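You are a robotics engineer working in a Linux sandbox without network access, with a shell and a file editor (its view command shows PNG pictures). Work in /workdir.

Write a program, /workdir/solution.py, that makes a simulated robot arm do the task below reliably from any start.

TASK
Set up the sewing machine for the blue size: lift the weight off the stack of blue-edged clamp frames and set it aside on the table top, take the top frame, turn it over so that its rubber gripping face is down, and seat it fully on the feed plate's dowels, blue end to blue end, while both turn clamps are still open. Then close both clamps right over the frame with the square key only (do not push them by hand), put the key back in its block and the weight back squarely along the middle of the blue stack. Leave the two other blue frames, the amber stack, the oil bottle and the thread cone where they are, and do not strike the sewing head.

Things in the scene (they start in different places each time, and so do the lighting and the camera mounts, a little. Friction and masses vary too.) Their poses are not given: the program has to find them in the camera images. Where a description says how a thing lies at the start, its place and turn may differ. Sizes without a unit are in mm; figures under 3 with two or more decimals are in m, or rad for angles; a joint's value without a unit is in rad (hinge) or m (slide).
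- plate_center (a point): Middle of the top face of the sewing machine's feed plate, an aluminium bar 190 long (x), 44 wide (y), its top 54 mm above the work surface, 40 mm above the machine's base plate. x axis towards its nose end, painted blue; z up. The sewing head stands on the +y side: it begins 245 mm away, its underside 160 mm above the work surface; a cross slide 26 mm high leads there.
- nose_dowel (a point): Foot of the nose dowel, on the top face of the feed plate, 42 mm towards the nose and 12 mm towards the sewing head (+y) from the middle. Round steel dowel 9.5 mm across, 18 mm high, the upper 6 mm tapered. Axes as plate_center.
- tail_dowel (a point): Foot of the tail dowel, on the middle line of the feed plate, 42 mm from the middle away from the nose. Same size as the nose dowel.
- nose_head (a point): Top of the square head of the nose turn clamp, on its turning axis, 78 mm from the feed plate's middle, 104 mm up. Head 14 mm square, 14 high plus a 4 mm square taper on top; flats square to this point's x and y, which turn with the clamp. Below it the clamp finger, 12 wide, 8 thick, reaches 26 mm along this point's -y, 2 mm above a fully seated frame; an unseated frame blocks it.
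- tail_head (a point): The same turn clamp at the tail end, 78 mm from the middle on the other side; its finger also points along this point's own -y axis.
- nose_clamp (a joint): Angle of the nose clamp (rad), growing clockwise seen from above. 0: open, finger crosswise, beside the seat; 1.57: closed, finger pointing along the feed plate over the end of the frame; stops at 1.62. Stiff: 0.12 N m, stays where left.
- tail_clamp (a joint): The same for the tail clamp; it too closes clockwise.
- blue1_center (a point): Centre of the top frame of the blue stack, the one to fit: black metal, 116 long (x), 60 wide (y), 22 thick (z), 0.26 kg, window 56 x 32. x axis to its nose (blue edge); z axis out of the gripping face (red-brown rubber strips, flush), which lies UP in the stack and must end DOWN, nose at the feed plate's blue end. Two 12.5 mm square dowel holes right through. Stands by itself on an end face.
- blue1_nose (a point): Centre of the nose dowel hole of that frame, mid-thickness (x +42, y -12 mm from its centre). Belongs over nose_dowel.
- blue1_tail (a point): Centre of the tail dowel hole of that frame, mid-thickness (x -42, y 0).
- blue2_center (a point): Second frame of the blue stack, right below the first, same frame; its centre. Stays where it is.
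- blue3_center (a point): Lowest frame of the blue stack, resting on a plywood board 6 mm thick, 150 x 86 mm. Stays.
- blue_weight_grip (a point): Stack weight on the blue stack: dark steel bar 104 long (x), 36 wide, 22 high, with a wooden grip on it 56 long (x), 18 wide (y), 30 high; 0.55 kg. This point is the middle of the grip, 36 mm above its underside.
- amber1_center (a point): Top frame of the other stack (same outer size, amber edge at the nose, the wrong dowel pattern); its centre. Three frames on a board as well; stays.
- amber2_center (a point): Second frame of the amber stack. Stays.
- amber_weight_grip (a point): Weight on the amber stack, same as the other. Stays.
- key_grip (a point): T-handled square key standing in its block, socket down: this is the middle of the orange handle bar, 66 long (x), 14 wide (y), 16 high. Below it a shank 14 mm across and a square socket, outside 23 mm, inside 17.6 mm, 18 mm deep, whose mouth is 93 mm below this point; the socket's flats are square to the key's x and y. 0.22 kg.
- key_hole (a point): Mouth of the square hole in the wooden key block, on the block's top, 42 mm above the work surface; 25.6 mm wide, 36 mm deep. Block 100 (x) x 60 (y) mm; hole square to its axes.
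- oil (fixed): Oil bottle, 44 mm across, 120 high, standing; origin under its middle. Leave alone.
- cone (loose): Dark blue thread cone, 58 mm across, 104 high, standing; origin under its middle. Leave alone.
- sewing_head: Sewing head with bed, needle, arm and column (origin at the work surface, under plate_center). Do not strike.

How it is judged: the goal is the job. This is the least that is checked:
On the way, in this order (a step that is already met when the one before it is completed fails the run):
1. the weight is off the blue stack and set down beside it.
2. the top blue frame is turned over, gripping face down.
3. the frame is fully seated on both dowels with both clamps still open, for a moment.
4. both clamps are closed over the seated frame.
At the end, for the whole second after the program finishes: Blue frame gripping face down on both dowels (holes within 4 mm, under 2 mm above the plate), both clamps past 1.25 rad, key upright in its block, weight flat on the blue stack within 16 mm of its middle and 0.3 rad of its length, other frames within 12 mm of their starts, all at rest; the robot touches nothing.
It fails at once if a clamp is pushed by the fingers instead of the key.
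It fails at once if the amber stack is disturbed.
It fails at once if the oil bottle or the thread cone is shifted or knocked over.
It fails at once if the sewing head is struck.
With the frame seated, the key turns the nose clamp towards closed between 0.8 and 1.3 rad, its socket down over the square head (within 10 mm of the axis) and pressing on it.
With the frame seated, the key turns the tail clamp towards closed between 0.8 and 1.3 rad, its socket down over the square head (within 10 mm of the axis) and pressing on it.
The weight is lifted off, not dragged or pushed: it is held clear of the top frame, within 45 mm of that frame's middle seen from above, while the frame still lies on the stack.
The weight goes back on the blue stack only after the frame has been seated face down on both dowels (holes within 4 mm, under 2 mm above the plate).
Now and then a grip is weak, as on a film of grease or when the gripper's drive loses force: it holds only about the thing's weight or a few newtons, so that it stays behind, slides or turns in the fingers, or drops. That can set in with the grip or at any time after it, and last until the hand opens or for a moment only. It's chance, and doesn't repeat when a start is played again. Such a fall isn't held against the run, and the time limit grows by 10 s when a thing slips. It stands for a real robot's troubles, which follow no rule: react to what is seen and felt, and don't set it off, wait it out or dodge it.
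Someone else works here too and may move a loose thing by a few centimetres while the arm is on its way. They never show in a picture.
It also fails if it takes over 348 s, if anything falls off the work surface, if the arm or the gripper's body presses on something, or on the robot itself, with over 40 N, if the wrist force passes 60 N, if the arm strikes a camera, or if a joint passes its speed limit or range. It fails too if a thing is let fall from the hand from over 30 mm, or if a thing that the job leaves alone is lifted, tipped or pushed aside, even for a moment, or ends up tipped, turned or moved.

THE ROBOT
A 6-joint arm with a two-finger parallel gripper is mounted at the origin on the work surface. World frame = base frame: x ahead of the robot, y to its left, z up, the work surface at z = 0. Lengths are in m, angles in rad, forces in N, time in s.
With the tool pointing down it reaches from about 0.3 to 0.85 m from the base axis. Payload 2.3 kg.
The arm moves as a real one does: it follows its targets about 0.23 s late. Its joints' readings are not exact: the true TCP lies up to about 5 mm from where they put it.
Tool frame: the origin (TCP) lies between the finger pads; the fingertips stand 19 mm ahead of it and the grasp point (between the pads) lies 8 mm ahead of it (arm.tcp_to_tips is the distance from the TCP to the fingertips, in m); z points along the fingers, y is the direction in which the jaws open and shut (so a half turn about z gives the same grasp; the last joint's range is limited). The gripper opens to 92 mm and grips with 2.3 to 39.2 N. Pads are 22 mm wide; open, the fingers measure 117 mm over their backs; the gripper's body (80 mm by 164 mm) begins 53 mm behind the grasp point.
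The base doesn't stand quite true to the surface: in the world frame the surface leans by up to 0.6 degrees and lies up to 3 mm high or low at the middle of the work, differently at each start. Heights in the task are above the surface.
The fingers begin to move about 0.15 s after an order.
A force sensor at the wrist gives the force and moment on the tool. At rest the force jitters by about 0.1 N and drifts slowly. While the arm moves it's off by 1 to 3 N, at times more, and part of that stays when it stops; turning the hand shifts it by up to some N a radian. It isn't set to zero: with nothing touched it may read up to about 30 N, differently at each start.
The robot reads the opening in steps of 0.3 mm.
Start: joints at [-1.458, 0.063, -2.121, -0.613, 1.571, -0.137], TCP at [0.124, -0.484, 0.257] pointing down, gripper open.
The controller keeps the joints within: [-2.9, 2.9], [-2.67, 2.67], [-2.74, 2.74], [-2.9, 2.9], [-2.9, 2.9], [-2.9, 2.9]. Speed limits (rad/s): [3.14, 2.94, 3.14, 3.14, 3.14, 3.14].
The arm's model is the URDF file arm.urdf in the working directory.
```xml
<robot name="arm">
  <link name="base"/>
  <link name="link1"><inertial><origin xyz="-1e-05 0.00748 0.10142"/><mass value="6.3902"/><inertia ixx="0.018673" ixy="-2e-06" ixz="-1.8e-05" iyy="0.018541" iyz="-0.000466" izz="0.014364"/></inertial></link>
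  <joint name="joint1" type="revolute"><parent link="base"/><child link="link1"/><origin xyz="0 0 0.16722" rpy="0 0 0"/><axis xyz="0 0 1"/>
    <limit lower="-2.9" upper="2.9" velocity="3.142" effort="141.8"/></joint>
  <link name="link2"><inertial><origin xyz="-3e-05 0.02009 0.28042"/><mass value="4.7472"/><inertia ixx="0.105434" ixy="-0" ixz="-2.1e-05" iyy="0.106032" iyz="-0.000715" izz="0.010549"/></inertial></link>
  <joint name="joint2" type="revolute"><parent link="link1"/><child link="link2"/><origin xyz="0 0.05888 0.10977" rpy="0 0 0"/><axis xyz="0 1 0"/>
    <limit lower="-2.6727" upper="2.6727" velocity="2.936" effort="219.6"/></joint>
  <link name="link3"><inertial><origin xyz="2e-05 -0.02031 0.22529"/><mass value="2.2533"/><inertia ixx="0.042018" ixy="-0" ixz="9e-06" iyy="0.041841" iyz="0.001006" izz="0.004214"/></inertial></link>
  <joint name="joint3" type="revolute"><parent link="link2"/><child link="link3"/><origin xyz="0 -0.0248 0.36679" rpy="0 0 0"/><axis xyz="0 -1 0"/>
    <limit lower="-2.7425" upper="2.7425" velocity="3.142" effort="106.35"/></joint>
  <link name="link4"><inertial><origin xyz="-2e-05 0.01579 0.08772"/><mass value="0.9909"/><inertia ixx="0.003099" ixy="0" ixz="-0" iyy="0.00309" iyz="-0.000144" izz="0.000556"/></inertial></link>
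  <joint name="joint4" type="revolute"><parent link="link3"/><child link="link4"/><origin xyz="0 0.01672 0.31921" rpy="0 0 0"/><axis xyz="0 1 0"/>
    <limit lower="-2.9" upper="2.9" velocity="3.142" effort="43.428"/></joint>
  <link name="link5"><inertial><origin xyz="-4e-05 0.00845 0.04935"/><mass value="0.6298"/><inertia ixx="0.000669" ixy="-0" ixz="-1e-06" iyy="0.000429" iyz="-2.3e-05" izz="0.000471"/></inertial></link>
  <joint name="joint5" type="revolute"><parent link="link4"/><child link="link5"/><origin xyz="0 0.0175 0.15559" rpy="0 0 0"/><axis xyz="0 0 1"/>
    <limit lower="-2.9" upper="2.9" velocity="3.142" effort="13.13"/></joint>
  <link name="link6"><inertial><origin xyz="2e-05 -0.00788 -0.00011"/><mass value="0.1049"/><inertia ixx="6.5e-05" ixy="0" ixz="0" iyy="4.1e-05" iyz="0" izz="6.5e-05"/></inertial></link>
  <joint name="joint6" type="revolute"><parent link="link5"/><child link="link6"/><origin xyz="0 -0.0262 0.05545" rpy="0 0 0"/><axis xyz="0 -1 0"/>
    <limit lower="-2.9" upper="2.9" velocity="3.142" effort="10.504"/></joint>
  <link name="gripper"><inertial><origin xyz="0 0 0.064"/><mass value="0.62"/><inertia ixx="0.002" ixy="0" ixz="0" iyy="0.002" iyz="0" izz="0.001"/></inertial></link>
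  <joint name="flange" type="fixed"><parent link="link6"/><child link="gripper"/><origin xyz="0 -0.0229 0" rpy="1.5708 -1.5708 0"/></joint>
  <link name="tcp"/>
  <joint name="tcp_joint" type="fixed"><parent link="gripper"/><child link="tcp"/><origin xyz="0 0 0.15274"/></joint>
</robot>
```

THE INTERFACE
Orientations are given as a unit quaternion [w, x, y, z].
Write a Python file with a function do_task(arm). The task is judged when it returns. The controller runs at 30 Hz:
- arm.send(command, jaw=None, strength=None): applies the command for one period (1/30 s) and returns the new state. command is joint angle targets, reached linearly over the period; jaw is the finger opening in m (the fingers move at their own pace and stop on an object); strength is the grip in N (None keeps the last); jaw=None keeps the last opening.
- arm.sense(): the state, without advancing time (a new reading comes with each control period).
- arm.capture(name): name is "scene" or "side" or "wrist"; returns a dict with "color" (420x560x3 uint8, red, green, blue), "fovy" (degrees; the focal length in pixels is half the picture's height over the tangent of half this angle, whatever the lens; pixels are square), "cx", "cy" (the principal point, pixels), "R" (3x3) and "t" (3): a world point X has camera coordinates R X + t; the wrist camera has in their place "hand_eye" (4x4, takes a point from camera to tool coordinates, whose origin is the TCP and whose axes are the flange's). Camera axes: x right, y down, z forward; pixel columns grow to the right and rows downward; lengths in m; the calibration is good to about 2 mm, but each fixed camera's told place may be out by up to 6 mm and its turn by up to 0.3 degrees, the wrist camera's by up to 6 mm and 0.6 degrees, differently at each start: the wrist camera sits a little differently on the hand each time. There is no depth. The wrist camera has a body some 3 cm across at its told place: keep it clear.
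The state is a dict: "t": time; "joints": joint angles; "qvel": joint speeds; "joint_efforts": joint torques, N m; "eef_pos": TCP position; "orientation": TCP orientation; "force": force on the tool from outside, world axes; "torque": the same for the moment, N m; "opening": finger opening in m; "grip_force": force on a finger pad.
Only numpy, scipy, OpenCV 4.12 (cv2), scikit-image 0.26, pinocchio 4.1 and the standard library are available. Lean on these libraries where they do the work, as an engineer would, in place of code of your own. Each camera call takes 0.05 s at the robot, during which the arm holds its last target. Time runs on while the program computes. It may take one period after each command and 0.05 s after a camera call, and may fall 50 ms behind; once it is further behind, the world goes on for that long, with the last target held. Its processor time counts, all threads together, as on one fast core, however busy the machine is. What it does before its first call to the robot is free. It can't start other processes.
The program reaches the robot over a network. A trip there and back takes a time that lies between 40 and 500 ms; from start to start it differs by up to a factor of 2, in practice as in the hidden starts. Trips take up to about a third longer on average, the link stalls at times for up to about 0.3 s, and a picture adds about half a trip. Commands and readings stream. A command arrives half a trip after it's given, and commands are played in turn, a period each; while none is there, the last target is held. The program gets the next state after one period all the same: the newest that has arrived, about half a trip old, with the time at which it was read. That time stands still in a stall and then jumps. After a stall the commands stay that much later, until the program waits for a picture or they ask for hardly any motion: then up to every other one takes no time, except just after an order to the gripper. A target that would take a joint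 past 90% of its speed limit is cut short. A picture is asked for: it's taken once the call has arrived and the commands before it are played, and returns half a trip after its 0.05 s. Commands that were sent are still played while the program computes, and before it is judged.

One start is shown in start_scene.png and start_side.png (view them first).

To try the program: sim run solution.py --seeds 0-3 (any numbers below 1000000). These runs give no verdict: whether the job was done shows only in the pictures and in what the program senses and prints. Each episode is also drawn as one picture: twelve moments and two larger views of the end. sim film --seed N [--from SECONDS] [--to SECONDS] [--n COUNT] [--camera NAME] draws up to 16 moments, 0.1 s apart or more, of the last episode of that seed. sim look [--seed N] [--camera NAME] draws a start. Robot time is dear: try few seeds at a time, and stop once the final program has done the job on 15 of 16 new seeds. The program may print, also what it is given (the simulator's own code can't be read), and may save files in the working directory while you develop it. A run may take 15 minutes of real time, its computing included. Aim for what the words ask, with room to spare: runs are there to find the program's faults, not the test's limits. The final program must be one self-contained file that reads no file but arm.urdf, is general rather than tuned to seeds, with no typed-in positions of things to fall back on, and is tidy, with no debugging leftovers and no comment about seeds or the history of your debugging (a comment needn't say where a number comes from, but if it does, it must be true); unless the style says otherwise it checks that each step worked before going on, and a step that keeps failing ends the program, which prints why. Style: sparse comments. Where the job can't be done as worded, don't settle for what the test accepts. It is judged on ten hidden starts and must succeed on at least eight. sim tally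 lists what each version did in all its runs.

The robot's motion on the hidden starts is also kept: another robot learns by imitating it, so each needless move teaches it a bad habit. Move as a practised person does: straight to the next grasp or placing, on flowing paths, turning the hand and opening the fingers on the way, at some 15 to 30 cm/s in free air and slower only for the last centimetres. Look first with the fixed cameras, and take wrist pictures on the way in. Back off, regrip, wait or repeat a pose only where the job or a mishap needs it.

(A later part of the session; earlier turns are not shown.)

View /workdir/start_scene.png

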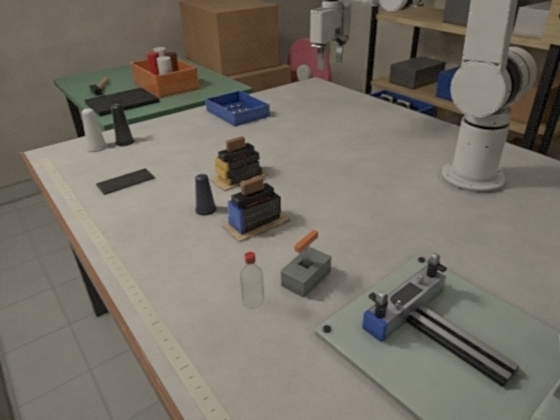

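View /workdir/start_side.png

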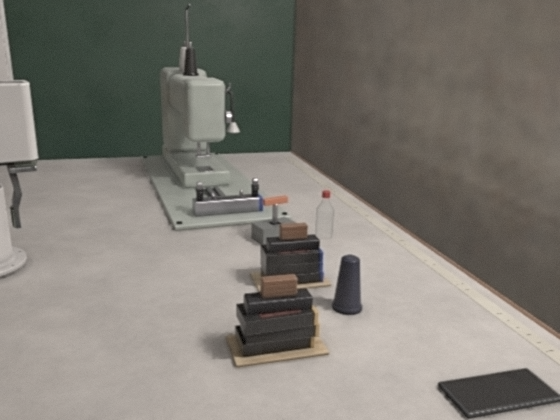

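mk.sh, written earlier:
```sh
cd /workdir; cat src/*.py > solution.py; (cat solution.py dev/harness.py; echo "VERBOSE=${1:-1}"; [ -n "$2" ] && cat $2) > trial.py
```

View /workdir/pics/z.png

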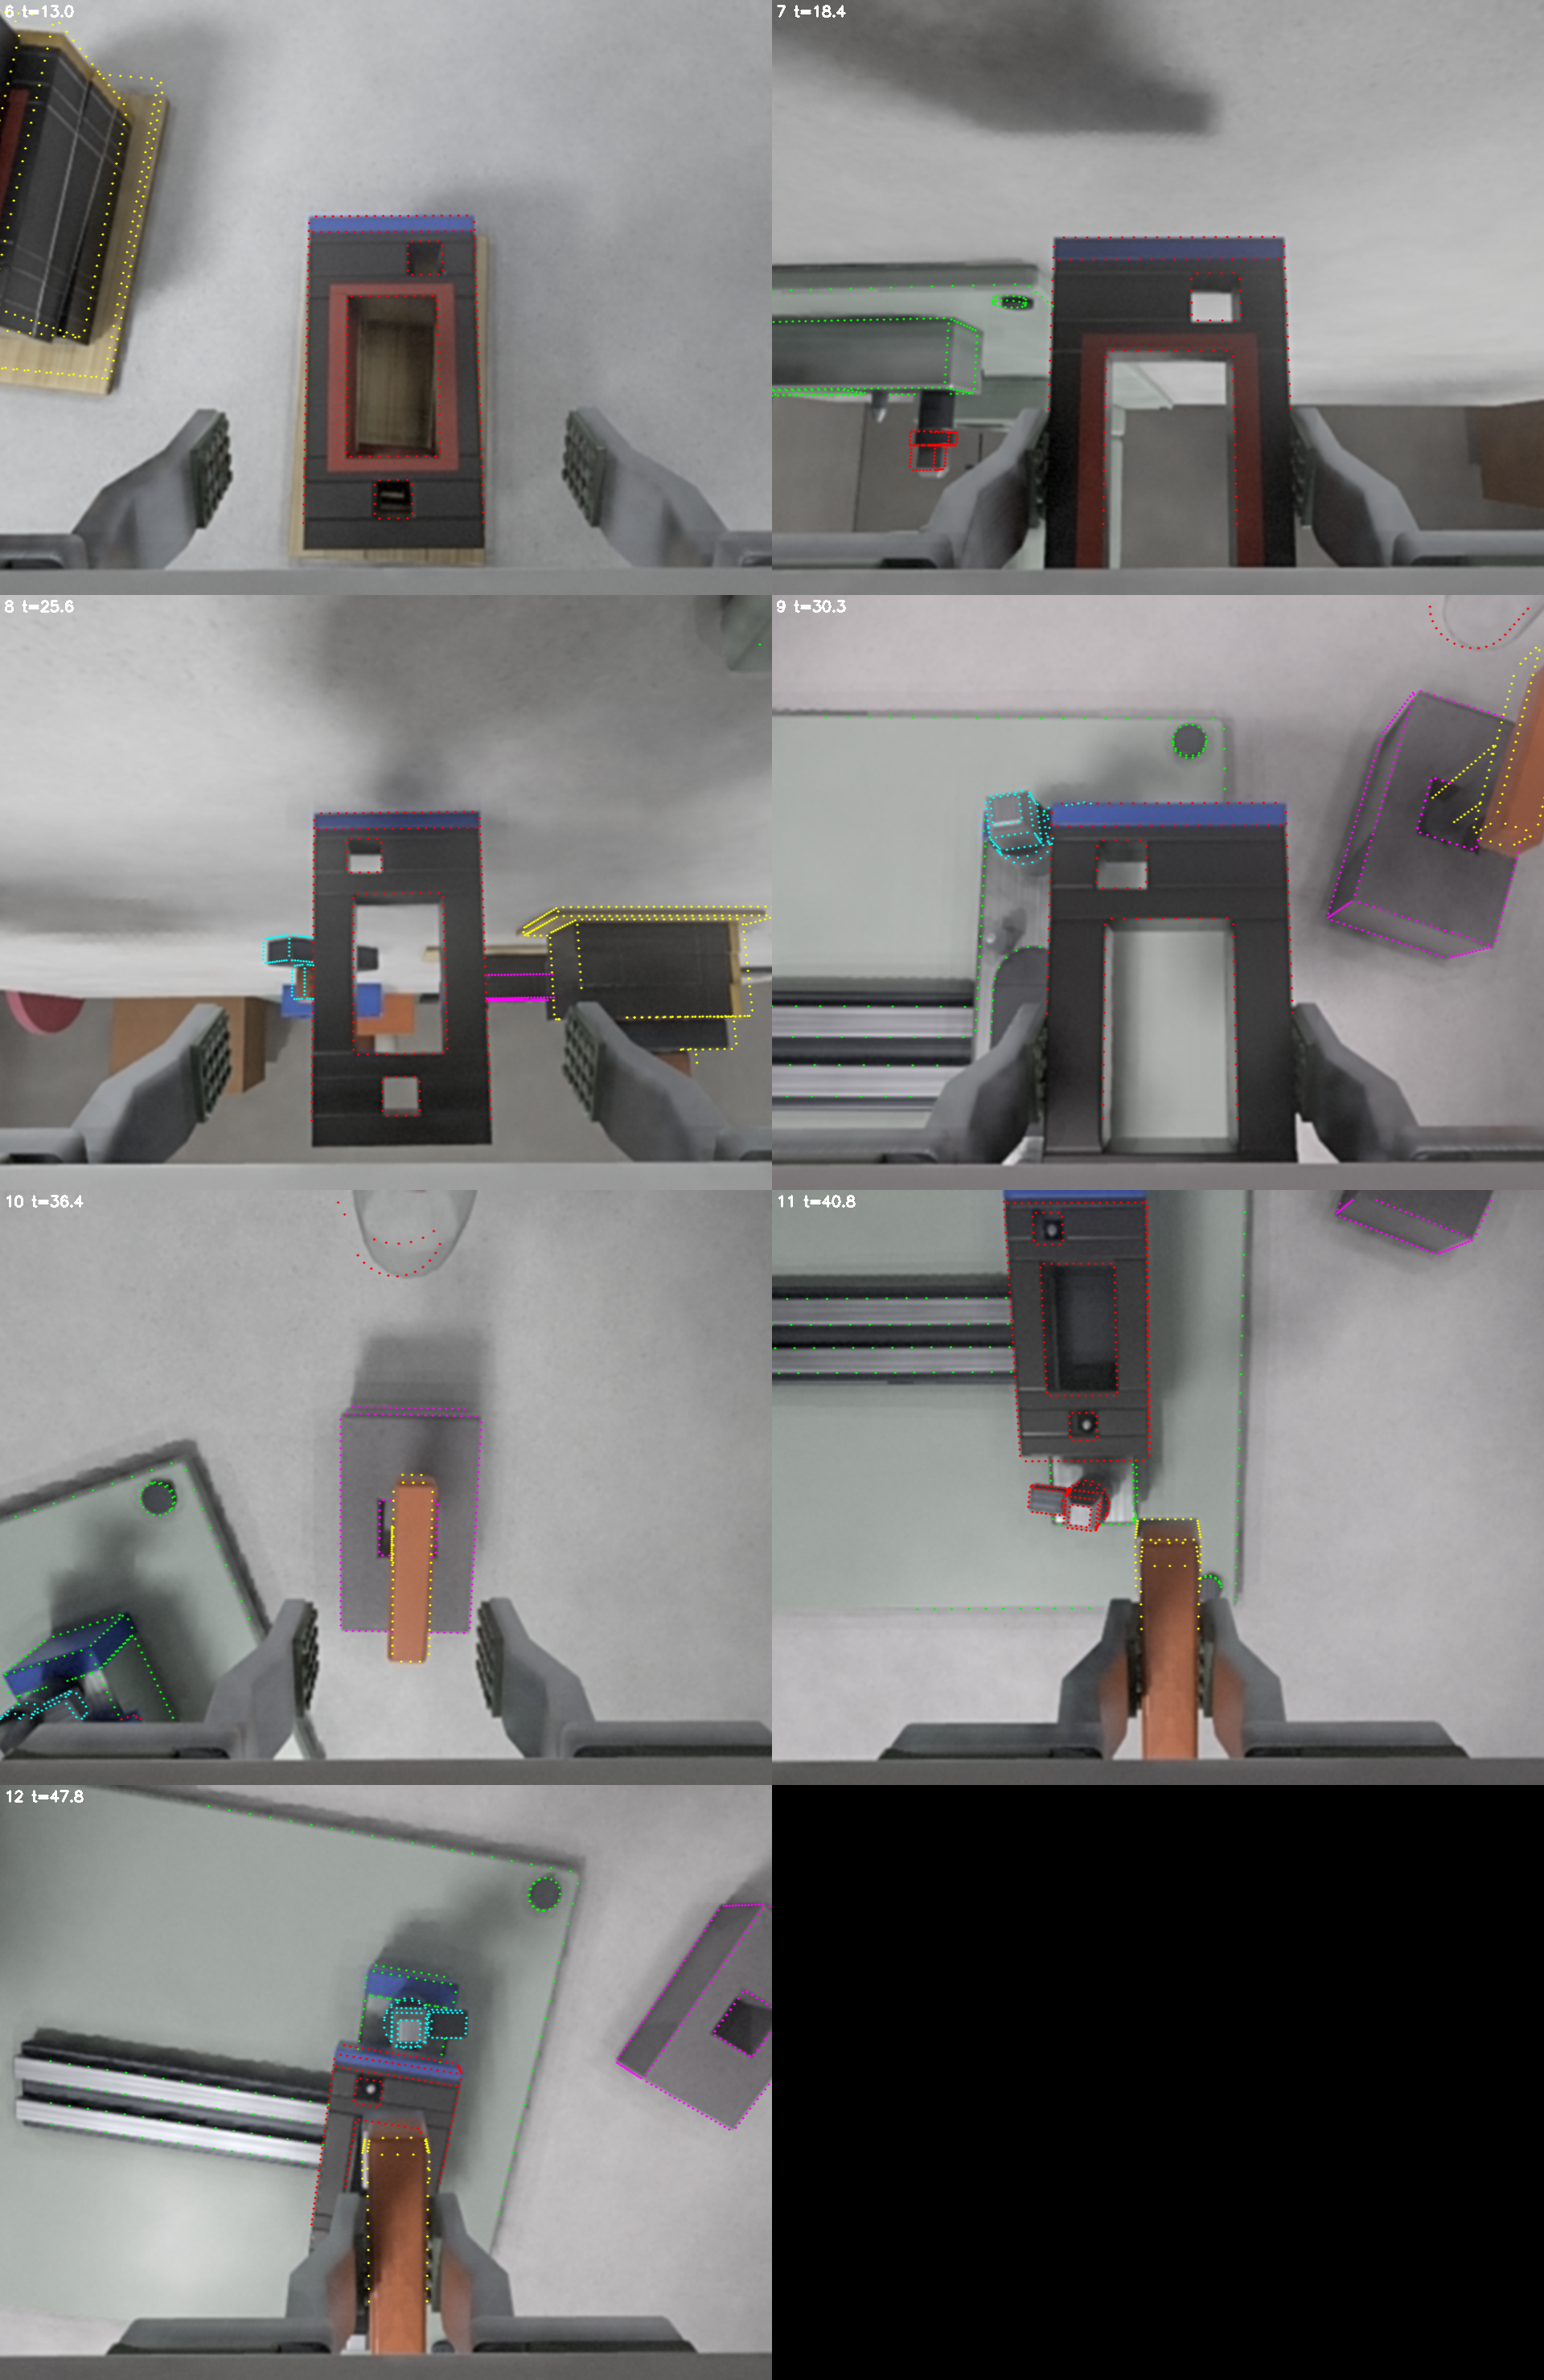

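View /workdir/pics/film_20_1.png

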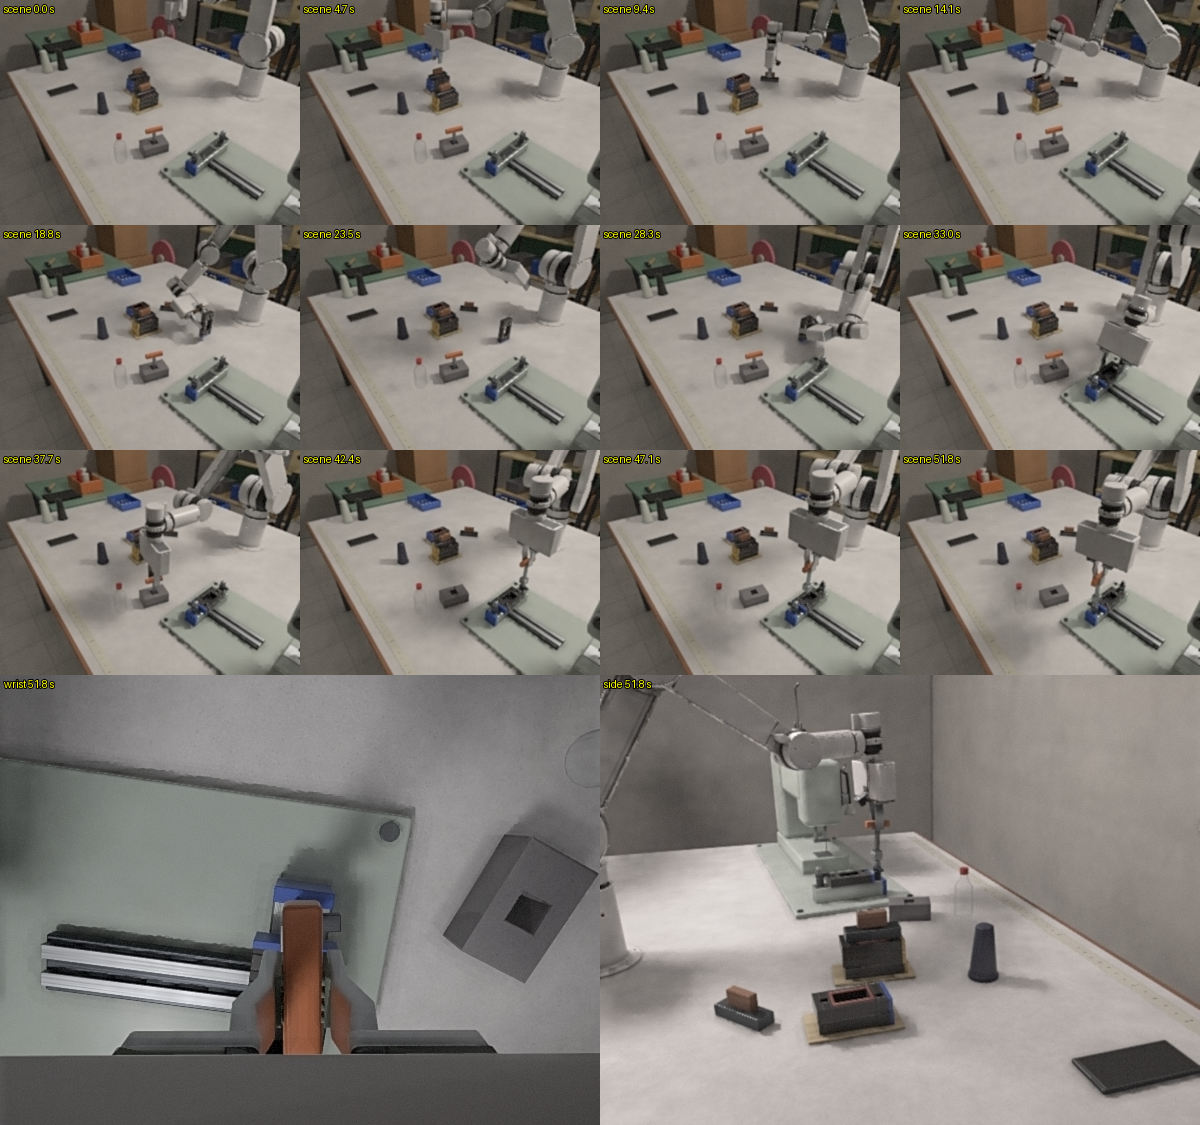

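```bash
cd /workdir; python - <<'E'
import sys;sys.path.insert(0,'dev')
from rd import *
V=views(load('53385'));w=world(V[6]['post']);v=V[6]['v'];M=inv(w.camera(v))@w.pose(w.D['frame'])
for ax,rg,o in((0,(28.5,38),0),(0,(-38,-28.5),0),(1,(17,27),0),(1,(-27,-17),0)):
    t=np.arange(*rg,.1);P=np.zeros((len(t),3));P[:,ax]=t;P[:,2]=11;c=sample(v.image,v.project(carry(M,P*MM))[None])[0];r=c[:,0]-c[:,2];print(ax,t[np.abs(np.gradient(cv2.GaussianBlur(r[None],(0,0),4)[0]))[15:-15].argmax()+15])
p='src/b_shapes.py';s=open(p).read()
s=s.replace('''        s.patch((-30, 20 * up, 11), (30, 20 * up, 11), EZ, "red", 6)
''','''        s.patch((-30, 19 * up, 11), (30, 19 * up, 11), EZ, "red", 6)
        s.patch((30.3 * up, -16, 11), (30.3 * up, 16, 11), EZ, "red", 6)
    s.rectangle((-32.7, 32.7), (-22.5, 22.5), 11)
''')
s=s.replace('''    for inner, outer, z in ((0, 9, (-6, 19)), (2, 15, (-52, -6))):
        boxes += [[(-11, half + inner, z[0]), (11, half + outer, z[1])],
                  [(-11, -half - outer, z[0]), (11, -half - inner, z[1])]]''','''    for x, inner, outer, z in ((11, 0, 9, (-6, 19)), (11, 2, 15, (-52, -6)), (18, 2, 42, (-67, -52))):
        boxes += [[(-x, half + inner, z[0]), (x, half + outer, z[1])],
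                  [(-x, -half - outer, z[0]), (x, -half - inner, z[1])]]''')
s=s.replace("[[(-25, -82, -135), (25, 82, -67)], [(-20, -110, -67), (20, 110, -52)]]","[[(-24.5, -82, -135), (24.5, 82, -67)]]")
open(p,'w').write(s)

p='src/e_motion.py';s=open(p).read()
a=s.index('    def arch(');b=s.index('    def run(')
s=s[:a]+'''    def arch(self, start, end, height):
        A, B = self.world.tool(start), self.world.tool(end)
        turn = offset(A, B)
        long_way_round = abs(end[5] - start[5]) > 2.2 or norm(turn[3:]) > 2.6
        poses = []
        for u in np.linspace(0, 1, 13)[1:]:
            poses.append(self.world.tool(start + u * (end - start)) if long_way_round else A @ nudge(u * turn))
            poses[-1][:3, 3] = (A + u * (B - A))[:3, 3] + EZ * height * 4 * u * (1 - u)
        return self.curve(start, poses, FREE_SPEED)

'''+s[b:]
s=s.replace("np.minimum(15 * MM,","np.minimum(12 * MM if load is None else 18 * MM,").replace("(0, 0.02, 0.04, 0.07, 0.1, 0.14, 0.2)","(0, 0.02, 0.04, 0.06, 0.08, 0.11, 0.15, 0.2)")
s=s.replace('''                self.brake(padded[i + 1:], lead[i:])
''','''                self.brake(padded[i + 2] - q)
''').replace('''    def brake(self, path, lead):
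        for u in np.linspace(0.9, 0, 7):
            self.q = self.q + u * (path[1] - path[0])
            self.send(self.q + u * lead[0])''','''    def brake(self, step):
        for u in np.linspace(0.85, 0, 7):
            self.q = self.q + u * step
            self.send(self.q + u * step * SERVO_LEAD / DT)''')
s=s.replace('''            raise Lost(f"the {self.held.name} slipped out of the fingers")''','''            self.lost_at = self.world.pose(self.held, self.state["joints"])
            raise Lost(f"the {self.held.name} slipped out of the fingers")''').replace("self.held, self.width = None, 0.0","self.held, self.width, self.lost_at = None, 0.0, None")
open(p,'w').write(s)

p='src/d_world.py';s=open(p).read()
s=s.replace("def sightings(self, view, colour, z, least=12):","def sightings(self, view, colour, z, around):").replace("view.blobs(colour, least)","view.blobs(colour, 8)")
s=s.replace('''        radius = norm(points[:, :2], axis=1)
        return points[(rays[:, 2] < 0) & (points[:, 0] > 0.12) & (radius < 0.88)]''','''        wanted = (rays[:, 2] < 0) & (points[:, 0] > 0.1) & (norm(points[:, :2], axis=1) < 0.9)
        return points[wanted if around is None else wanted & (norm((points - around)[:, :2], axis=1) < 0.22)]''')
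s=s.replace("keep, turns=36, but=())","keep, turns=36, around=None)").replace("self.sightings(v, colour, at[2])","self.sightings(v, colour, at[2], around)").replace("0.25), but, rounds","0.25), rounds")
s=s.replace('''        starts = [T for _, T in sorted(starts, key=lambda s: -s[0])[:keep]]
        found = [self.search(views, shape, T, planar(15 * MM, 0.25), rounds=4, count=100) for T in starts]
''','''        chosen = []
        for _, T in sorted(starts, key=lambda s: -s[0]):
            if len(chosen) < keep and all(norm(offset(T, c) * [70, 70, 70, 3, 3, 3]) > 1 for c in chosen):
                chosen.append(T)
        found = [self.search(views, shape, T, planar(15 * MM, 0.25), rounds=4, count=100) for T in chosen]
''')
s=s.replace("def search(self, views, shape, start, spread, but=(), axes=np.eye(3), rounds=5, count=160):","def search(self, views, shape, start, spread, but=(), axes=np.eye(3), rounds=5, count=160, shrink=0.5):").replace("0.5 ** k","shrink ** k")
s=s.replace('''    def blockers(''','''    def gaps(self, points, thing):
        """Signed distance from each point to a thing's solid boxes."""
        p = carry(inv(self.pose(thing)), points)[:, None]
        d = np.maximum(thing.shape.solids[:, 0] - p, p - thing.shape.solids[:, 1])
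        return (norm(np.maximum(d, 0), axis=2) + np.minimum(d.max(2), 0)).min(1)

    def blockers(''')
open(p,'w').write(s)

p='src/f_job.py';s=open(p).read()
s=s.replace("the fingertips stopping 3 mm short","the fingertips stopping 4 mm short").replace("np.sin(a)) - 8)","np.sin(a)) - 7)")
a=s.index('KEY_GRASPS =');b=s.index('KEY_RIGHTING')
s=s[:a]+'''# The hand leans towards its camera, which then sees the socket past the handle.
KEY_GRASPS = [[grasps((0, 0, 0), EY, leaning(-EZ, end * EX, 15), 14)[end > 0] for end in (1, -1)]]
'''+s[b:]
s=s.replace("KEY_IN_HOLE, KEY_ON_HEAD","""FLAT = [rigid(11 * MM * EZ), FACE_DOWN]


def on_sides(height):
    return [rigid(height * MM * EZ, turn * EX) for turn in (np.pi / 2, -np.pi / 2)]


# For each loose thing: a coloured mark on it, and the ways it can lie.
LOOSE = {"frame": ("blue", (55, 0, 0), ON_END + FLAT + on_sides(30)),
         "weight": ("warm", (0, 0, 0), [UPRIGHT_WEIGHT] + on_sides(18)[:1]),
         "key": ("warm", (0, 0, 0), [UPRIGHT_KEY, rigid(7.5 * MM * EZ, (np.pi / 2 + 0.05) * EX)])}
KEY_IN_HOLE, KEY_ON_HEAD""")
s=s.replace('''        self.missing = None

''','''        self.missing = None
        self.last_rest = None
        self.needs_new_grip = False

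''',1)
a=s.index('    def track(');b=s.index('    # -- what has been done')
s=s[:a]+'''    def track(self, view, thing, spread):
        """Finds a resting thing near where it is thought to be. Returns whether it was seen."""
        world, before, known = self.world, self.pose(thing), self.world.P.copy()
        count = 400 if spread[3] else 120
        guess, _ = world.search([view], thing.shape, before, spread, [thing], count=count)
        shift, turn = norm((guess - before)[:2, 3]), norm(offset(before, guess)[3:])
        world.loosen(thing, planar(1.5 * MM + shift, 0.02 + turn, *(spread[2:4] if spread[3] else (0, 0))))
        if world.measure(view, thing, guess, 0.5) >= 0.5:
            return True
        world.P = known
        return False

    def track_machine(self, view):
        world = self.world
        guess, _ = world.search([view], PLATE, self.pose(self.plate), planar(8 * MM, 0.03, 4 * MM), [self.plate],
                                rounds=4, count=80)
        if world.measure(view, self.plate, guess, 0.4) < 0.4:
            raise Mishap("the feed plate is not to be made out")

    def track_clamp(self, view, clamp, spread):
        world = self.world
        guess, _ = world.search([view], CLAMP, self.pose(clamp), planar(0.5 * MM, spread), [clamp], rounds=3, count=60)
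        world.loosen(clamp, planar(0, spread / 2))
        return world.measure(view, clamp, guess, 0.45, (3, 2, 2)) >= 0.45

    def track_held(self, view):
        """Finds how the thing sits in the fingers now."""
        world, thing = self.world, self.robot.held
        tool, before = world.tool(view.q), world.pose(thing, view.q)
        for slide, turn, count in ((14 * MM, 0.3, 120), (30 * MM, 1.5, 900)):
            guess, _ = world.search([view], thing.shape, before, [slide, 0, slide, 0, turn, 0], [thing], tool[:3, :3],
                                    count=count)
            change = offset(before, guess)
            shift, swing = 0.3 * MM + norm(change[:3]) / 2, 0.004 + norm(change[3:]) / 2
            world.loosen(thing, np.array([shift, 0, shift, 0, swing, 0]))
            if world.measure(view, thing, guess, 0.6) >= 0.6:
                return
        raise Mishap(f"the {thing.name} is not to be made out in the fingers")

    def look_for_missing(self):
        """Finds a thing that was dropped or moved, however it lies."""
        world, robot, (thing, place) = self.world, self.robot, self.missing
        if thing in world.things:
            world.things.remove(thing)
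        over = place[:2] * np.clip(norm(place[:2]), 0.36, 0.75) / norm(place[:2])
        self.travel(level([*over, 0.24], heading(over)) @ rigid(turn=np.pi * EX), WIDE_OPEN)
        views = [robot.look(), robot.picture("scene"), robot.picture("side")]
        colour, mark, rests = LOOSE[thing.name]
        floors = {0.0}
        for other in world.things:
            if world.gaps(place[None] * [1, 1, 0], other)[0] < 0.12 and other.parent is not self.plate:
                floors |= {round(z, 2) for z in carry(self.pose(other), other.shape.solids[:, 1])[:, 2] if z < 0.08}
        found = world.find(views[:2], thing.shape, colour, np.array(mark) * MM,
                           [raised(rest, z) for rest in rests for z in floors], 8, 24, place)
        fits = []
        for T in [self.last_rest] + [T for T, _ in found]:
            T, score = world.search(views, thing.shape, T, planar(15 * MM, 0.4, 15 * MM, 0.5), rounds=8, shrink=0.65)
            points = carry(T, box_points(thing.shape.solids, 12 * MM))
            gap = min(points[:, 2].min(), *(world.gaps(points, other).min() for other in world.things
                                            if thing is not self.key or other not in (self.block, *self.clamps)))
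            fits.append((score - 40 * max(-gap - 4 * MM, 0), T))
        T = max(fits, key=lambda fit: fit[0])[1]
        world.put(thing, T, planar(5 * MM, 0.1, 5 * MM, 0.1))
        if max([world.measure(view, thing) for view in views]) < 0.55:
            raise Mishap(f"the {thing.name} is not to be seen")
        self.missing = None

'''+s[b:]
a=s.index('    def spots(');b=s.index('    def plan_standing')
s=s[:a]+'''    def spots(self, thing, yaws, room):
        """Poses on free table in front of the arm; yaws count from the direction away from the base."""
        places = np.array([(r * np.cos(a), r * np.sin(a), 0.01) for r in (0.35, 0.39, 0.43)
                           for a in np.arange(-1.2, 0.5, 0.12)])
        gaps = np.min([self.world.gaps(places, t) for t in self.world.things if t is not thing], 0)
        return [level(p * [1, 1, 0], heading(p) + yaw) for p in places[gaps > room] for yaw in yaws]

'''+s[b:]
s=s.replace('''            level_lying = np.abs(self.pose(thing)[2, :3]).max() > 0.9995
            if not self.track(view, thing, planar(45 * MM, 0.45, 4 * MM) if level_lying else planar(0.015, 0.3, 0.01, 0.2)):
                self.missing = thing
''','''            self.last_rest = self.pose(thing)
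            lies_flat = np.abs(self.last_rest[2, :3]).max() > 1 - 1e-5
            if not self.track(view, thing, MOVED if lies_flat else planar(12 * MM, 0.2, 8 * MM, 0.15)):
                self.missing = thing, self.last_rest[:3, 3]
''').replace("CLOSED = 1.55","MOVED = planar(45 * MM, 0.45, 4 * MM)\nCLOSED = 1.55")
s=s.replace('''        sits = inv(grasp.tool) @ nudge(offset(tool, world.tool(robot.state["joints"])) * 0)
        world.put(thing, sits,''','''        self.last_rest, self.needs_new_grip = self.pose(thing), False
        world.put(thing, inv(grasp.tool),''')
s=s.replace("    def lower(self","""    def aim(self, goal, slack=()):
        \"\"\"Checks that the hand, holding the thing as it does now, can bring it to a goal.\"\"\"
        tool = self.holding_at(goal)
        if self.robot.fits(tool, self.robot.width + ROOM, slack, room=0.2 * MM) is None:
            self.needs_new_grip = True
            raise Mishap(f"the {self.robot.held.name} has turned too far in the fingers")
        return tool

    def lower(self""").replace("def aim(self, goal, slack=())","def aim(self, goal)").replace("ROOM, slack, room","ROOM, room")
s=s.replace("        robot, tool = self.robot, self.holding_at(goal)\n","        robot, tool = self.robot, self.aim(goal)\n        self.last_rest = goal\n")
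a=s.index('    def set_down(');b=s.index('def do_task')
s=s[:a]+'''    def set_down(self, goal):
        """Puts the held thing down on the table."""
        self.travel(raised(self.holding_at(goal), 35 * MM))
        self.track_held(self.robot.look())
        self.expect_rest(self.lower(goal, 10 * MM, doubt=3 * MM), 7 * MM)
        self.release(goal)

    def expect_rest(self, gap, tolerance):
        if abs(gap) > tolerance:
            self.exit = [45 * MM * EZ]
            raise Mishap(f"the {self.robot.held.name} stopped {gap / MM:.0f} mm above its place")

    def nearest(self, goals):
        """Of the poses to which the held thing can be brought, the one that takes the least motion."""
        robot = self.robot
        ends = [(goal, robot.solve(self.holding_at(goal))) for goal in goals if lean(self.holding_at(goal)) < MOST_LEAN]
        ends = [(norm((q - robot.q) / JOINT_SPEED) + 0.3 * abs(q[5]), goal) for goal, q in ends if q is not None]
        for _, goal in sorted(ends, key=lambda end: end[0]):
            if robot.fits(self.holding_at(goal), robot.width + ROOM) is not None:
                return goal
        self.needs_new_grip = True
        raise Mishap(f"the {robot.held.name} cannot be put down as it is held")

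    # -- the steps

    def see_stack(self, view):
        if self.near(self.frame, raised(self.pose(self.pile), 22 * MM), 20 * MM, 0.4):
            if self.track(view, self.frame, planar(20 * MM, 0.35, 4 * MM)):
                if self.blueness(view, self.pose(self.frame)) < 0:
                    raise Failure("the frame under the weight has no blue edge")
                self.world.put(self.pile, raised(self.pose(self.frame), -22 * MM), planar(5 * MM, 0.15) + RESTING)

    def park_weight(self):
        weight = self.weight
        spots = [T @ UPRIGHT_WEIGHT for T in self.spots(weight, (0, np.pi), 0.09)]
        spots = [T for T in spots if norm((T - self.pose(self.plate))[:2, 3]) > TURNING_ROOM] or spots
        self.set_down(self.pick(weight, lambda: self.choose(weight, WEIGHT_GRASPS, spots), 48 * MM, self.see_stack))

    def stand_frame(self):
        self.set_down(self.pick(self.frame, self.plan_standing, 45 * MM))

    def plan_seating(self):
        return self.choose(self.frame, SEAT_GRASPS, [self.seat()])

    def seat_frame(self):
        robot = self.robot
        if not robot.held:
            self.pick(self.frame, self.plan_seating, 45 * MM)
        aside = -65 * MM * self.pose(self.plate)[:3, 1]
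        self.travel(shifted(self.aim(self.seat()), aside + 66 * MM * EZ))
        view = robot.look()
        self.track_held(view)
        self.track_machine(view)
        self.expect_rest(self.lower(self.seat(), 25 * MM), 4.5 * MM)
        self.release(self.seat())

    def take_key(self):
        def see_block(view):
            if self.key_home():
                self.track(view, self.block, MOVED)
                self.world.put(self.key, self.pose(self.block) @ inv(block) @ key, planar(2 * MM, 0.1) + RESTING)

        block, key = self.pose(self.block), self.pose(self.key)
        self.pick(self.key, lambda: self.choose(self.key, KEY_GRASPS, [self.pose(self.key)]), 68 * MM, see_block)

    def short_of(self, goal, height, distance):
        """A tool pose above a goal and on the way to it."""
        tool = raised(self.aim(goal), height)
        way = (self.robot.tool - tool)[:3, 3] * [1, 1, 0]
        return shifted(tool, way * min(1, distance / (norm(way) + 1e-9)))

    def close_clamp(self, clamp):
        robot, world = self.robot, self.world

        def on_head(yaw):
            return self.pose(clamp) @ KEY_ON_HEAD @ level((0, 0, 0), yaw)

        starts = []
        for yaw in np.arange(4) * np.pi / 2:
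            tool, sweep = self.holding_at(on_head(yaw)), CLOSED - self.angle(clamp) + KEY_PLAY
            q = robot.solve(tool)
            finger_in_view = tool[:3, 0] @ self.pose(clamp)[:3, 1] < 0.5
            if q is not None and abs(q[5] + sweep) < 2.5 and finger_in_view:
                starts.append((abs(q[5] - robot.q[5]) + abs(q[5] + sweep), yaw))
        if not starts:
            self.needs_new_grip = True
            raise Mishap("the key cannot be turned as it is held")
        yaw = min(starts)[1]
        self.travel(self.short_of(on_head(yaw), 46 * MM, 10 * MM))
        view = robot.look()
        self.track_held(view)
        self.track_machine(view)
        if not (self.track_clamp(view, clamp, 0.35) or self.track_clamp(view, clamp, 1.8)):
            raise Mishap(f"the {clamp.name} is not to be made out")
        if not self.track(view, self.frame, planar(3 * MM, 0.04, 4 * MM, 0.04)) and clamp is self.clamps[0]:
            self.missing = self.frame, self.seat()[:3, 3]
        if self.missing or not self.seated():
            raise Mishap("the frame is not on its seat")
        gap = self.lower(on_head(yaw), 24 * MM, doubt=2.5 * MM)
        self.expect_rest(gap, 6 * MM)
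        self.exit = [42 * MM * EZ]
        axis = self.pose(clamp)[:3, 3]

        def turn(angle):
            tool = robot.tool
            about = [rigid(axis, -a * EZ) @ rigid(-axis) for a in np.linspace(0, angle, 13)[1:]]
            leg = robot.curve(robot.q, [T @ tool for T in about], FREE_SPEED, 0.25)
            leg.cruise = max(leg.cruise, abs(angle) / 1.2)
            robot.run(blend(robot.q, [leg]))

        for play in (KEY_PLAY, 0):
            angle, T = CLOSED - self.angle(clamp), world.local(clamp)
            turn(angle + play)
            world.put(clamp, T @ level((0, 0, 0), -angle), planar(0.1 * MM, 0.1) + RESTING, self.plate)
            view = robot.look()
            if not self.track_clamp(view, clamp, 0.6):
                world.put(clamp, T, planar(0.1 * MM, 0.5) + RESTING, self.plate)
                break
            if self.angle(clamp) > SHUT:
                break
        turn(-0.6 * KEY_PLAY)
        if self.angle(clamp) < SHUT:
            raise Mishap(f"the {clamp.name} did not close")

    def return_key(self):
        robot = self.robot

        def in_hole():
            return self.nearest([self.pose(self.block) @ KEY_IN_HOLE @ level((0, 0, 0), yaw) for yaw in (0, np.pi)])

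        self.travel(self.short_of(in_hole(), 62 * MM, 15 * MM))
        view = robot.look()
        self.track_held(view)
        if not self.track(view, self.block, MOVED):
            raise Mishap("the key block is not where it was")
        goal = in_hole()
        self.expect_rest(self.lower(goal, 42 * MM, 0.05, 2.5 * MM), 8 * MM)
        self.release(goal)

    def return_weight(self):
        robot, weight = self.robot, self.weight

        def on_pile():
            return [self.pose(self.pile) @ WEIGHT_ON_FRAME @ level((0, 0, 0), yaw) for yaw in (0, np.pi)]

        if not robot.held:
            self.pick(weight, lambda: self.choose(weight, WEIGHT_GRASPS, on_pile()), 55 * MM)
        self.travel(self.short_of(self.nearest(on_pile()), 42 * MM, 30 * MM))
        view = robot.look()
        self.track_held(view)
        if not self.track(view, self.pile, planar(15 * MM, 0.35, 4 * MM)):
            raise Mishap("the blue stack is not to be made out")
        goal = self.nearest(on_pile())
        self.expect_rest(self.lower(goal, 10 * MM, doubt=2 * MM), 7 * MM)
        self.release(goal)
        self.travel(raised(robot.tool, 75 * MM))
        if not self.track(robot.look(), weight, planar(12 * MM, 0.2, 4 * MM)):
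            self.missing = weight, goal[:3, 3]

    def stand_up(self, thing):
        """Stands a fallen weight or key on the table again."""
        options = KEY_RIGHTING if thing is self.key else WEIGHT_RIGHTING
        spots = [T @ LOOSE[thing.name][2][0] for T in self.spots(thing, np.arange(4) * np.pi / 2, 0.09)]
        self.set_down(self.pick(thing, lambda: self.choose(thing, options, spots), 50 * MM))

    def put_aside(self):
        """Sets the held thing on the table, to be taken afresh."""
        thing = self.robot.held
        spots = self.spots(thing, np.arange(4) * np.pi / 2, 0.1)
        rests = LOOSE[thing.name][2]
        try:
            goal = self.nearest([T @ rest for T in spots for rest in rests[:4 if thing is self.frame else 1]])
        except Mishap:
            goal = self.nearest([T @ rest for T in spots for rest in rests])
        self.set_down(goal)

    def next_step(self):
        held = self.robot.held

        def upright(thing):
            return thing is held or self.pose(thing)[2, 2] > 0.85

        if self.missing and not held:
            return self.look_for_missing,
        if held and (self.needs_new_grip or self.missing):
            fits_in_block = held is self.key and self.world.local(held)[2, 2] < -0.7 and self.key_tries < 2
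            self.key_tries += held is self.key
            return (self.return_key if fits_in_block else self.put_aside),
        if not self.seated():
            if held:
                return {self.key: self.return_key, self.frame: self.seat_frame}.get(held, self.put_aside),
            if not upright(self.weight):
                return self.stand_up, self.weight
            if not self.weight_aside():
                return self.park_weight,
            return (self.seat_frame if self.plan_seating() else self.stand_frame),
        open_clamps = [clamp for clamp in self.clamps if self.angle(clamp) < SHUT - 0.05]
        if open_clamps or not self.key_home():
            if held:
                return (self.close_clamp, open_clamps[0]) if open_clamps else (self.return_key,)
            return (self.take_key,) if upright(self.key) else (self.stand_up, self.key)
        if not self.weight_home():
            return (self.return_weight,) if upright(self.weight) else (self.stand_up, self.weight)
        return None

    def run(self):
        robot, begun, mishaps = self.robot, Counter(), Counter()
        self.survey()
        while step := self.next_step():
            name = step[0].__name__.replace("_", " ")
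            begun[step] += 1
            try:
                step[0](*step[1:])
            except Mishap as mishap:
                print(f"{name}: {mishap}")
                mishaps[step] += 1
                if isinstance(mishap, Lost):
                    self.missing, self.exit = (robot.held, robot.lost_at[:3, 3]), [20 * MM * EZ]
                    self.world.things.remove(robot.held)
                    robot.held = None
                elif mishaps[step] % 2 == 0:
                    self.needs_new_grip = True
            if begun[step] > 6:
                raise Failure(f"'{name}' keeps failing")


'''+s[b:]
s=s.replace("CLOSED = 1.55","CLOSED, SHUT = 1.55, 1.44\nMOST_LEAN = np.radians(76)").replace("lean(tool) > np.radians(76)","lean(tool) > MOST_LEAN").replace("< np.radians(76) else","< MOST_LEAN else")
s=s.replace("        self.needs_new_grip = False\n\n","        self.needs_new_grip = False\n        self.key_tries = 0\n\n",1)
s=s.replace("except (Failure, Mishap) as","except Failure as")
open(p,'w').write(s)
p='src/a_geom.py';s=open(p).read()
s=s.replace("import deque,","import Counter, deque,")
open(p,'w').write(s)
p='dev/harness.py';s=open(p).read()
s=s.replace("recover right put_aside inspect","look_for_missing stand_up put_aside").replace("print(_t(),'!!',name,e)","print(_t(),'!!',end=' ')")
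open(p,'w').write(s)
E
python -c "
import sys;sys.path.insert(0,'dev')
from lib import *
for g in KEY_GRASPS[0]:print(g.tool)"; sh dev/mk.sh 1; sim run trial.py --seeds 1
```

```text
0 32.50000000000006
0 -32.799999999999926
1 22.300000000000075
1 -22.199999999999932
[[ 0.966 -0.    -0.259  0.002]
 [ 0.    -1.    -0.     0.   ]
 [-0.259 -0.    -0.966  0.008]
 [ 0.     0.     0.     1.   ]]
[[-0.966  0.     0.259 -0.002]
 [ 0.     1.     0.     0.   ]
 [-0.259  0.    -0.966  0.008]
 [ 0.     0.     0.     1.   ]]
seed 1: ran (92.89 s, 3.51 s of it while the program computed)
  peaks (forces smoothed over 0.04 s; joint_speed as a share of its limit): {'wrist_N': 30.36, 'joint_speed': 0.52}
  printed:
          v3 wrist fingers 1.00 inn [-2.4 -3.6 -0.9  0.1  0.  -0.1]
          v1 scene feed plate 0.86 inn [-0.1  1.1  0.7 -0.1 -0.  -0.2]
          v2 side feed plate 0.61 inn [-2.2 -2.6 -5.3 -0.1  0.2 -0.2]
          v1 scene key block 0.85 inn [ 0.9  1.1 -2.9 -0.1 -0.1  2.3]
    run 53385 survey cpu 1.29
    {'feed plate': [568.7, 212.4, 5.3], 'tail clamp': [491.0, 205.2, -174.7], 'nose clamp': [646.3, 219.6, 5.3], 'amber stack': [530.9, -219.8, 176.6], 'blue stack': [460.6, -385.6, -0.6], 'board': [460.6, -385.6, -0.6], 'frame': [460.6, -385.6, -0.6], 'weight': [460.6, -385.6, -0.6], 'key': [683.8, 49.0, 166.8], 'key block': [683.8, 49.0, 166.8], 'thread cone': [722.9, -293.6, -23.3], 'oil bottle': [811.2, 19.3, -6.1], 'sewing head': [568.7, 212.4, 5.3], 'arm': [0.0, 0.0, 0.0]}
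      1.6 park_weight
          choose weight 0.07 [ 287.  -320.2   36.     0.     0.   -48.1]
          v4 wrist frame 0.75 inn [-8.5 -5.9  1.5 -0.1  0.2  3. ]
          v4 wrist weight 0.83 inn [-4.  -4.8  0.6 -0.1 -0.1 -3. ]
          v5 wrist weight 0.82 inn [-0.5  0.2  0.  -0.   1.1  0.1]
     10.5    gap 3.4
          choose frame 0.0 None
     10.7 stand_frame
          choose frame 0.18 [350.  -0.  58.  90.  90.   0.]
          v6 wrist frame 0.94 inn [-0.1  1.2 -1.4  0.1  0.1  0.2]
          v7 wrist frame 0.97 inn [-0.6 -0.1 -1.3  0.  -0.5 -0.1]
     20.3    gap 1.5
          choose frame 0.05 [568.5 212.2  65.  180.    0.    5.3]
     20.6 seat_frame
          choose frame 0.05 [568.5 212.2  65.  180.    0.    5.3]
          v8 wrist frame 0.91 inn [-1.7  1.5  2.8  0.1  0.1 -0.5]
          v9 wrist frame 0.97 inn [-0.   0.   0.2  0.   0.1 -0. ]
          v9 wrist feed plate 0.87 inn [-2.7 -2.7  0.8  0.3  0.  -0.4]
     33.5    gap -2.1
     33.8 take_key
          choose key 0.03 [683.8  49.   99.   -0.    0.  166.8]
          v10 wrist key block 0.78 inn [ 0.7  1.2 -3.1  0.1 -0.2 -1.1]
          v10 wrist key 0.83 inn [ 2.5  3.6 -0.1 -0.  -0.  -1.9]
     38.8 close_clamp
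          v11 wrist key 0.87 inn [-0.6  0.   2.3 -0.1  0.5 -0.1]
          v11 wrist feed plate 0.84 inn [-1.9  0.2 -2.  -0.1  0.2  0.1]
          v11 wrist tail clamp 0.59 inn [ 0.   0.5 -0.3 -0.1 -0.1 -9.3]
          v11 wrist frame 0.78 inn [ 1.7 -0.1  0.9 -0.7  0.3 -0.2]
     43.7    gap 2.8
          v12 wrist tail clamp 0.53 inn [-0.5 -0.4  0.1 -0.   0.   7.8]
          v13 wrist tail clamp 0.52 inn [-0.3 -0.2  0.1 -0.  -0.   0.2]
     48.3 close_clamp
          v14 wrist key 0.57 inn [ 0. -0. -0. -0.  0. -0.]
          v14 wrist key 0.67 inn [  5.3   0.  -12.4   0.1 -18.2  -0.2]
          v14 wrist feed plate 0.90 inn [ 1.1  0.2  1.4  0.1 -0.1  0.1]
          v14 wrist nose clamp 0.74 inn [ 0.1 -0.2 -0.3  0.1  0.1  9.1]
          v14 wrist frame 0.79 inn [ 0.1  0.2  0.1  0.6 -0.3 -0.2]
     55.1    gap -7.0
     55.1 !! close clamp: the key stopped -7 mm above its place
     55.1 close_clamp
          v15 wrist key 0.52 inn [ 0.  0.  0. -0.  0. -0.]
          v15 wrist key 0.62 inn [-1.8 -0.  10.2  0.  -1.4  0. ]
          v15 wrist feed plate 0.86 inn [-1.2 -0.4 -1.4 -0.1  0.2 -0.1]
          v15 wrist nose clamp 0.61 inn [ 0.1 -0.3  0.   0.   0.  -0.7]
          v15 wrist frame 0.83 inn [-0.2 -0.5 -0.6  0.6 -0.5  0.2]
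     60.8    gap -7.0
     60.8 !! close clamp: the key stopped -7 mm above its place
     60.8 return_key
          v16 wrist key 0.55 inn [ 0.  0.  0. -0.  0. -0.]
          v16 wrist key 0.59 inn [ 0.  0.  0. -0.  0. -0.]
     62.9 !! return key: the key is not to be made out in the fingers
     62.9 return_key
          v17 wrist key 0.58 inn [ 0.  0.  0. -0.  0. -0.]
          v17 wrist key 0.57 inn [ 0.  0.  0. -0.  0. -0.]
     64.5 !! return key: the key is not to be made out in the fingers
     64.5 put_aside
          v18 wrist key 0.56 inn [ 0. -0.  0.  0.  0. -0.]
          v18 wrist key 0.54 inn [ 0. -0.  0.  0.  0. -0.]
     66.8 !! put aside: the key is not to be made out in the fingers
     66.8 put_aside
          v19 wrist key 0.52 inn [-0.  0.  0. -0.  0.  0.]
          v19 wrist key 0.45 inn [-0.  0.  0. -0.  0.  0.]
     68.4 !! put aside: the key is not to be made out in the fingers
     68.4 put_aside
          v20 wrist key 0.48 inn [ 0.  0. -0. -0.  0. -0.]
          v20 wrist key 0.60 inn [ 0.  0. -0. -0.  0. -0.]
     70.0 !! put aside: the key is not to be made out in the fingers
     70.0 put_aside
          v21 wrist key 0.62 inn [ 1.5  0.   8.1 -0.   3.8  0. ]
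     72.8    gap 6.6
     73.1 take_key
          choose key 0.03 [430.  -0.  93.   0.   0. 180.]
          v22 wrist key 0.57 inn [ 1.5  1.2 -0.1  0.  -0.  -1.2]
     77.4 !! take key: the fingers did not close on the key
     77.4 take_key
          choose key 0.02 [428.8  -1.1  93.    0.   -0.  178.8]
          v23 wrist key 0.54 inn [ 0.2  0.9 -0.1 -0.  -0.  -0.6]
     81.4 !! take key: the fingers did not close on the key
     81.4 take_key
          choose key 0.03 [428.6  -2.   93.    0.   -0.  178.2]
          v24 wrist key 0.47 inn [ 0.  0.  0. -0.  0. -0.]
     83.3 !! take key: the key is not where it was
     83.3 look_for_missing
          v25 wrist key 0.01 inn [ 0.  0.  0. -0.  0. -0.]
          v26 scene key 0.32 inn [ 0.  0. -0.  0.  0. -0.]
          v27 side key 0.08 inn [ 0.  0.  0. -0.  0.  0.]
     86.0 !! look for missing: the key is not to be seen
     86.0 look_for_missing
          v28 wrist key 0.64 inn [ 4.9  0.2 -2.2 -0.2 -1.  -0.7]
          v29 scene key 0.26 inn [-0.  0. -0. -0.  0.  0.]
          v30 side key 0.16 inn [-0.  0.  0. -0.  0. -0.]
     89.3 stand_up
          choose key 0.0 None
     89.3 !! stand up: there is no way to take the key
     89.3 stand_up
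          choose key 0.0 None
     89.3 !! stand up: there is no way to take the key
     89.3 stand_up
          choose key 0.0 None
     89.3 !! stand up: there is no way to take the key
     89.3 stand_up
          choose key 0.0 None
     89.3 !! stand up: there is no way to take the key
     89.3 stand_up
          choose key 0.0 None
     89.3 !! stand up: there is no way to take the key
     89.3 stand_up
          choose key 0.0 None
     89.3 !! stand up: there is no way to take the key
     89.3 stand_up
          choose key 0.0 None
     89.3 !! stand up: there is no way to take the key
    Stopped: 'stand up' keeps failing
    
    gaps [3.4, 1.5, -2.1, 2.8, -7.0, -7.0, 6.6] angles [1.55, -0.15]
seed 1 drawn, picture: /workdir/pics/film_21_1.png
1 run
```

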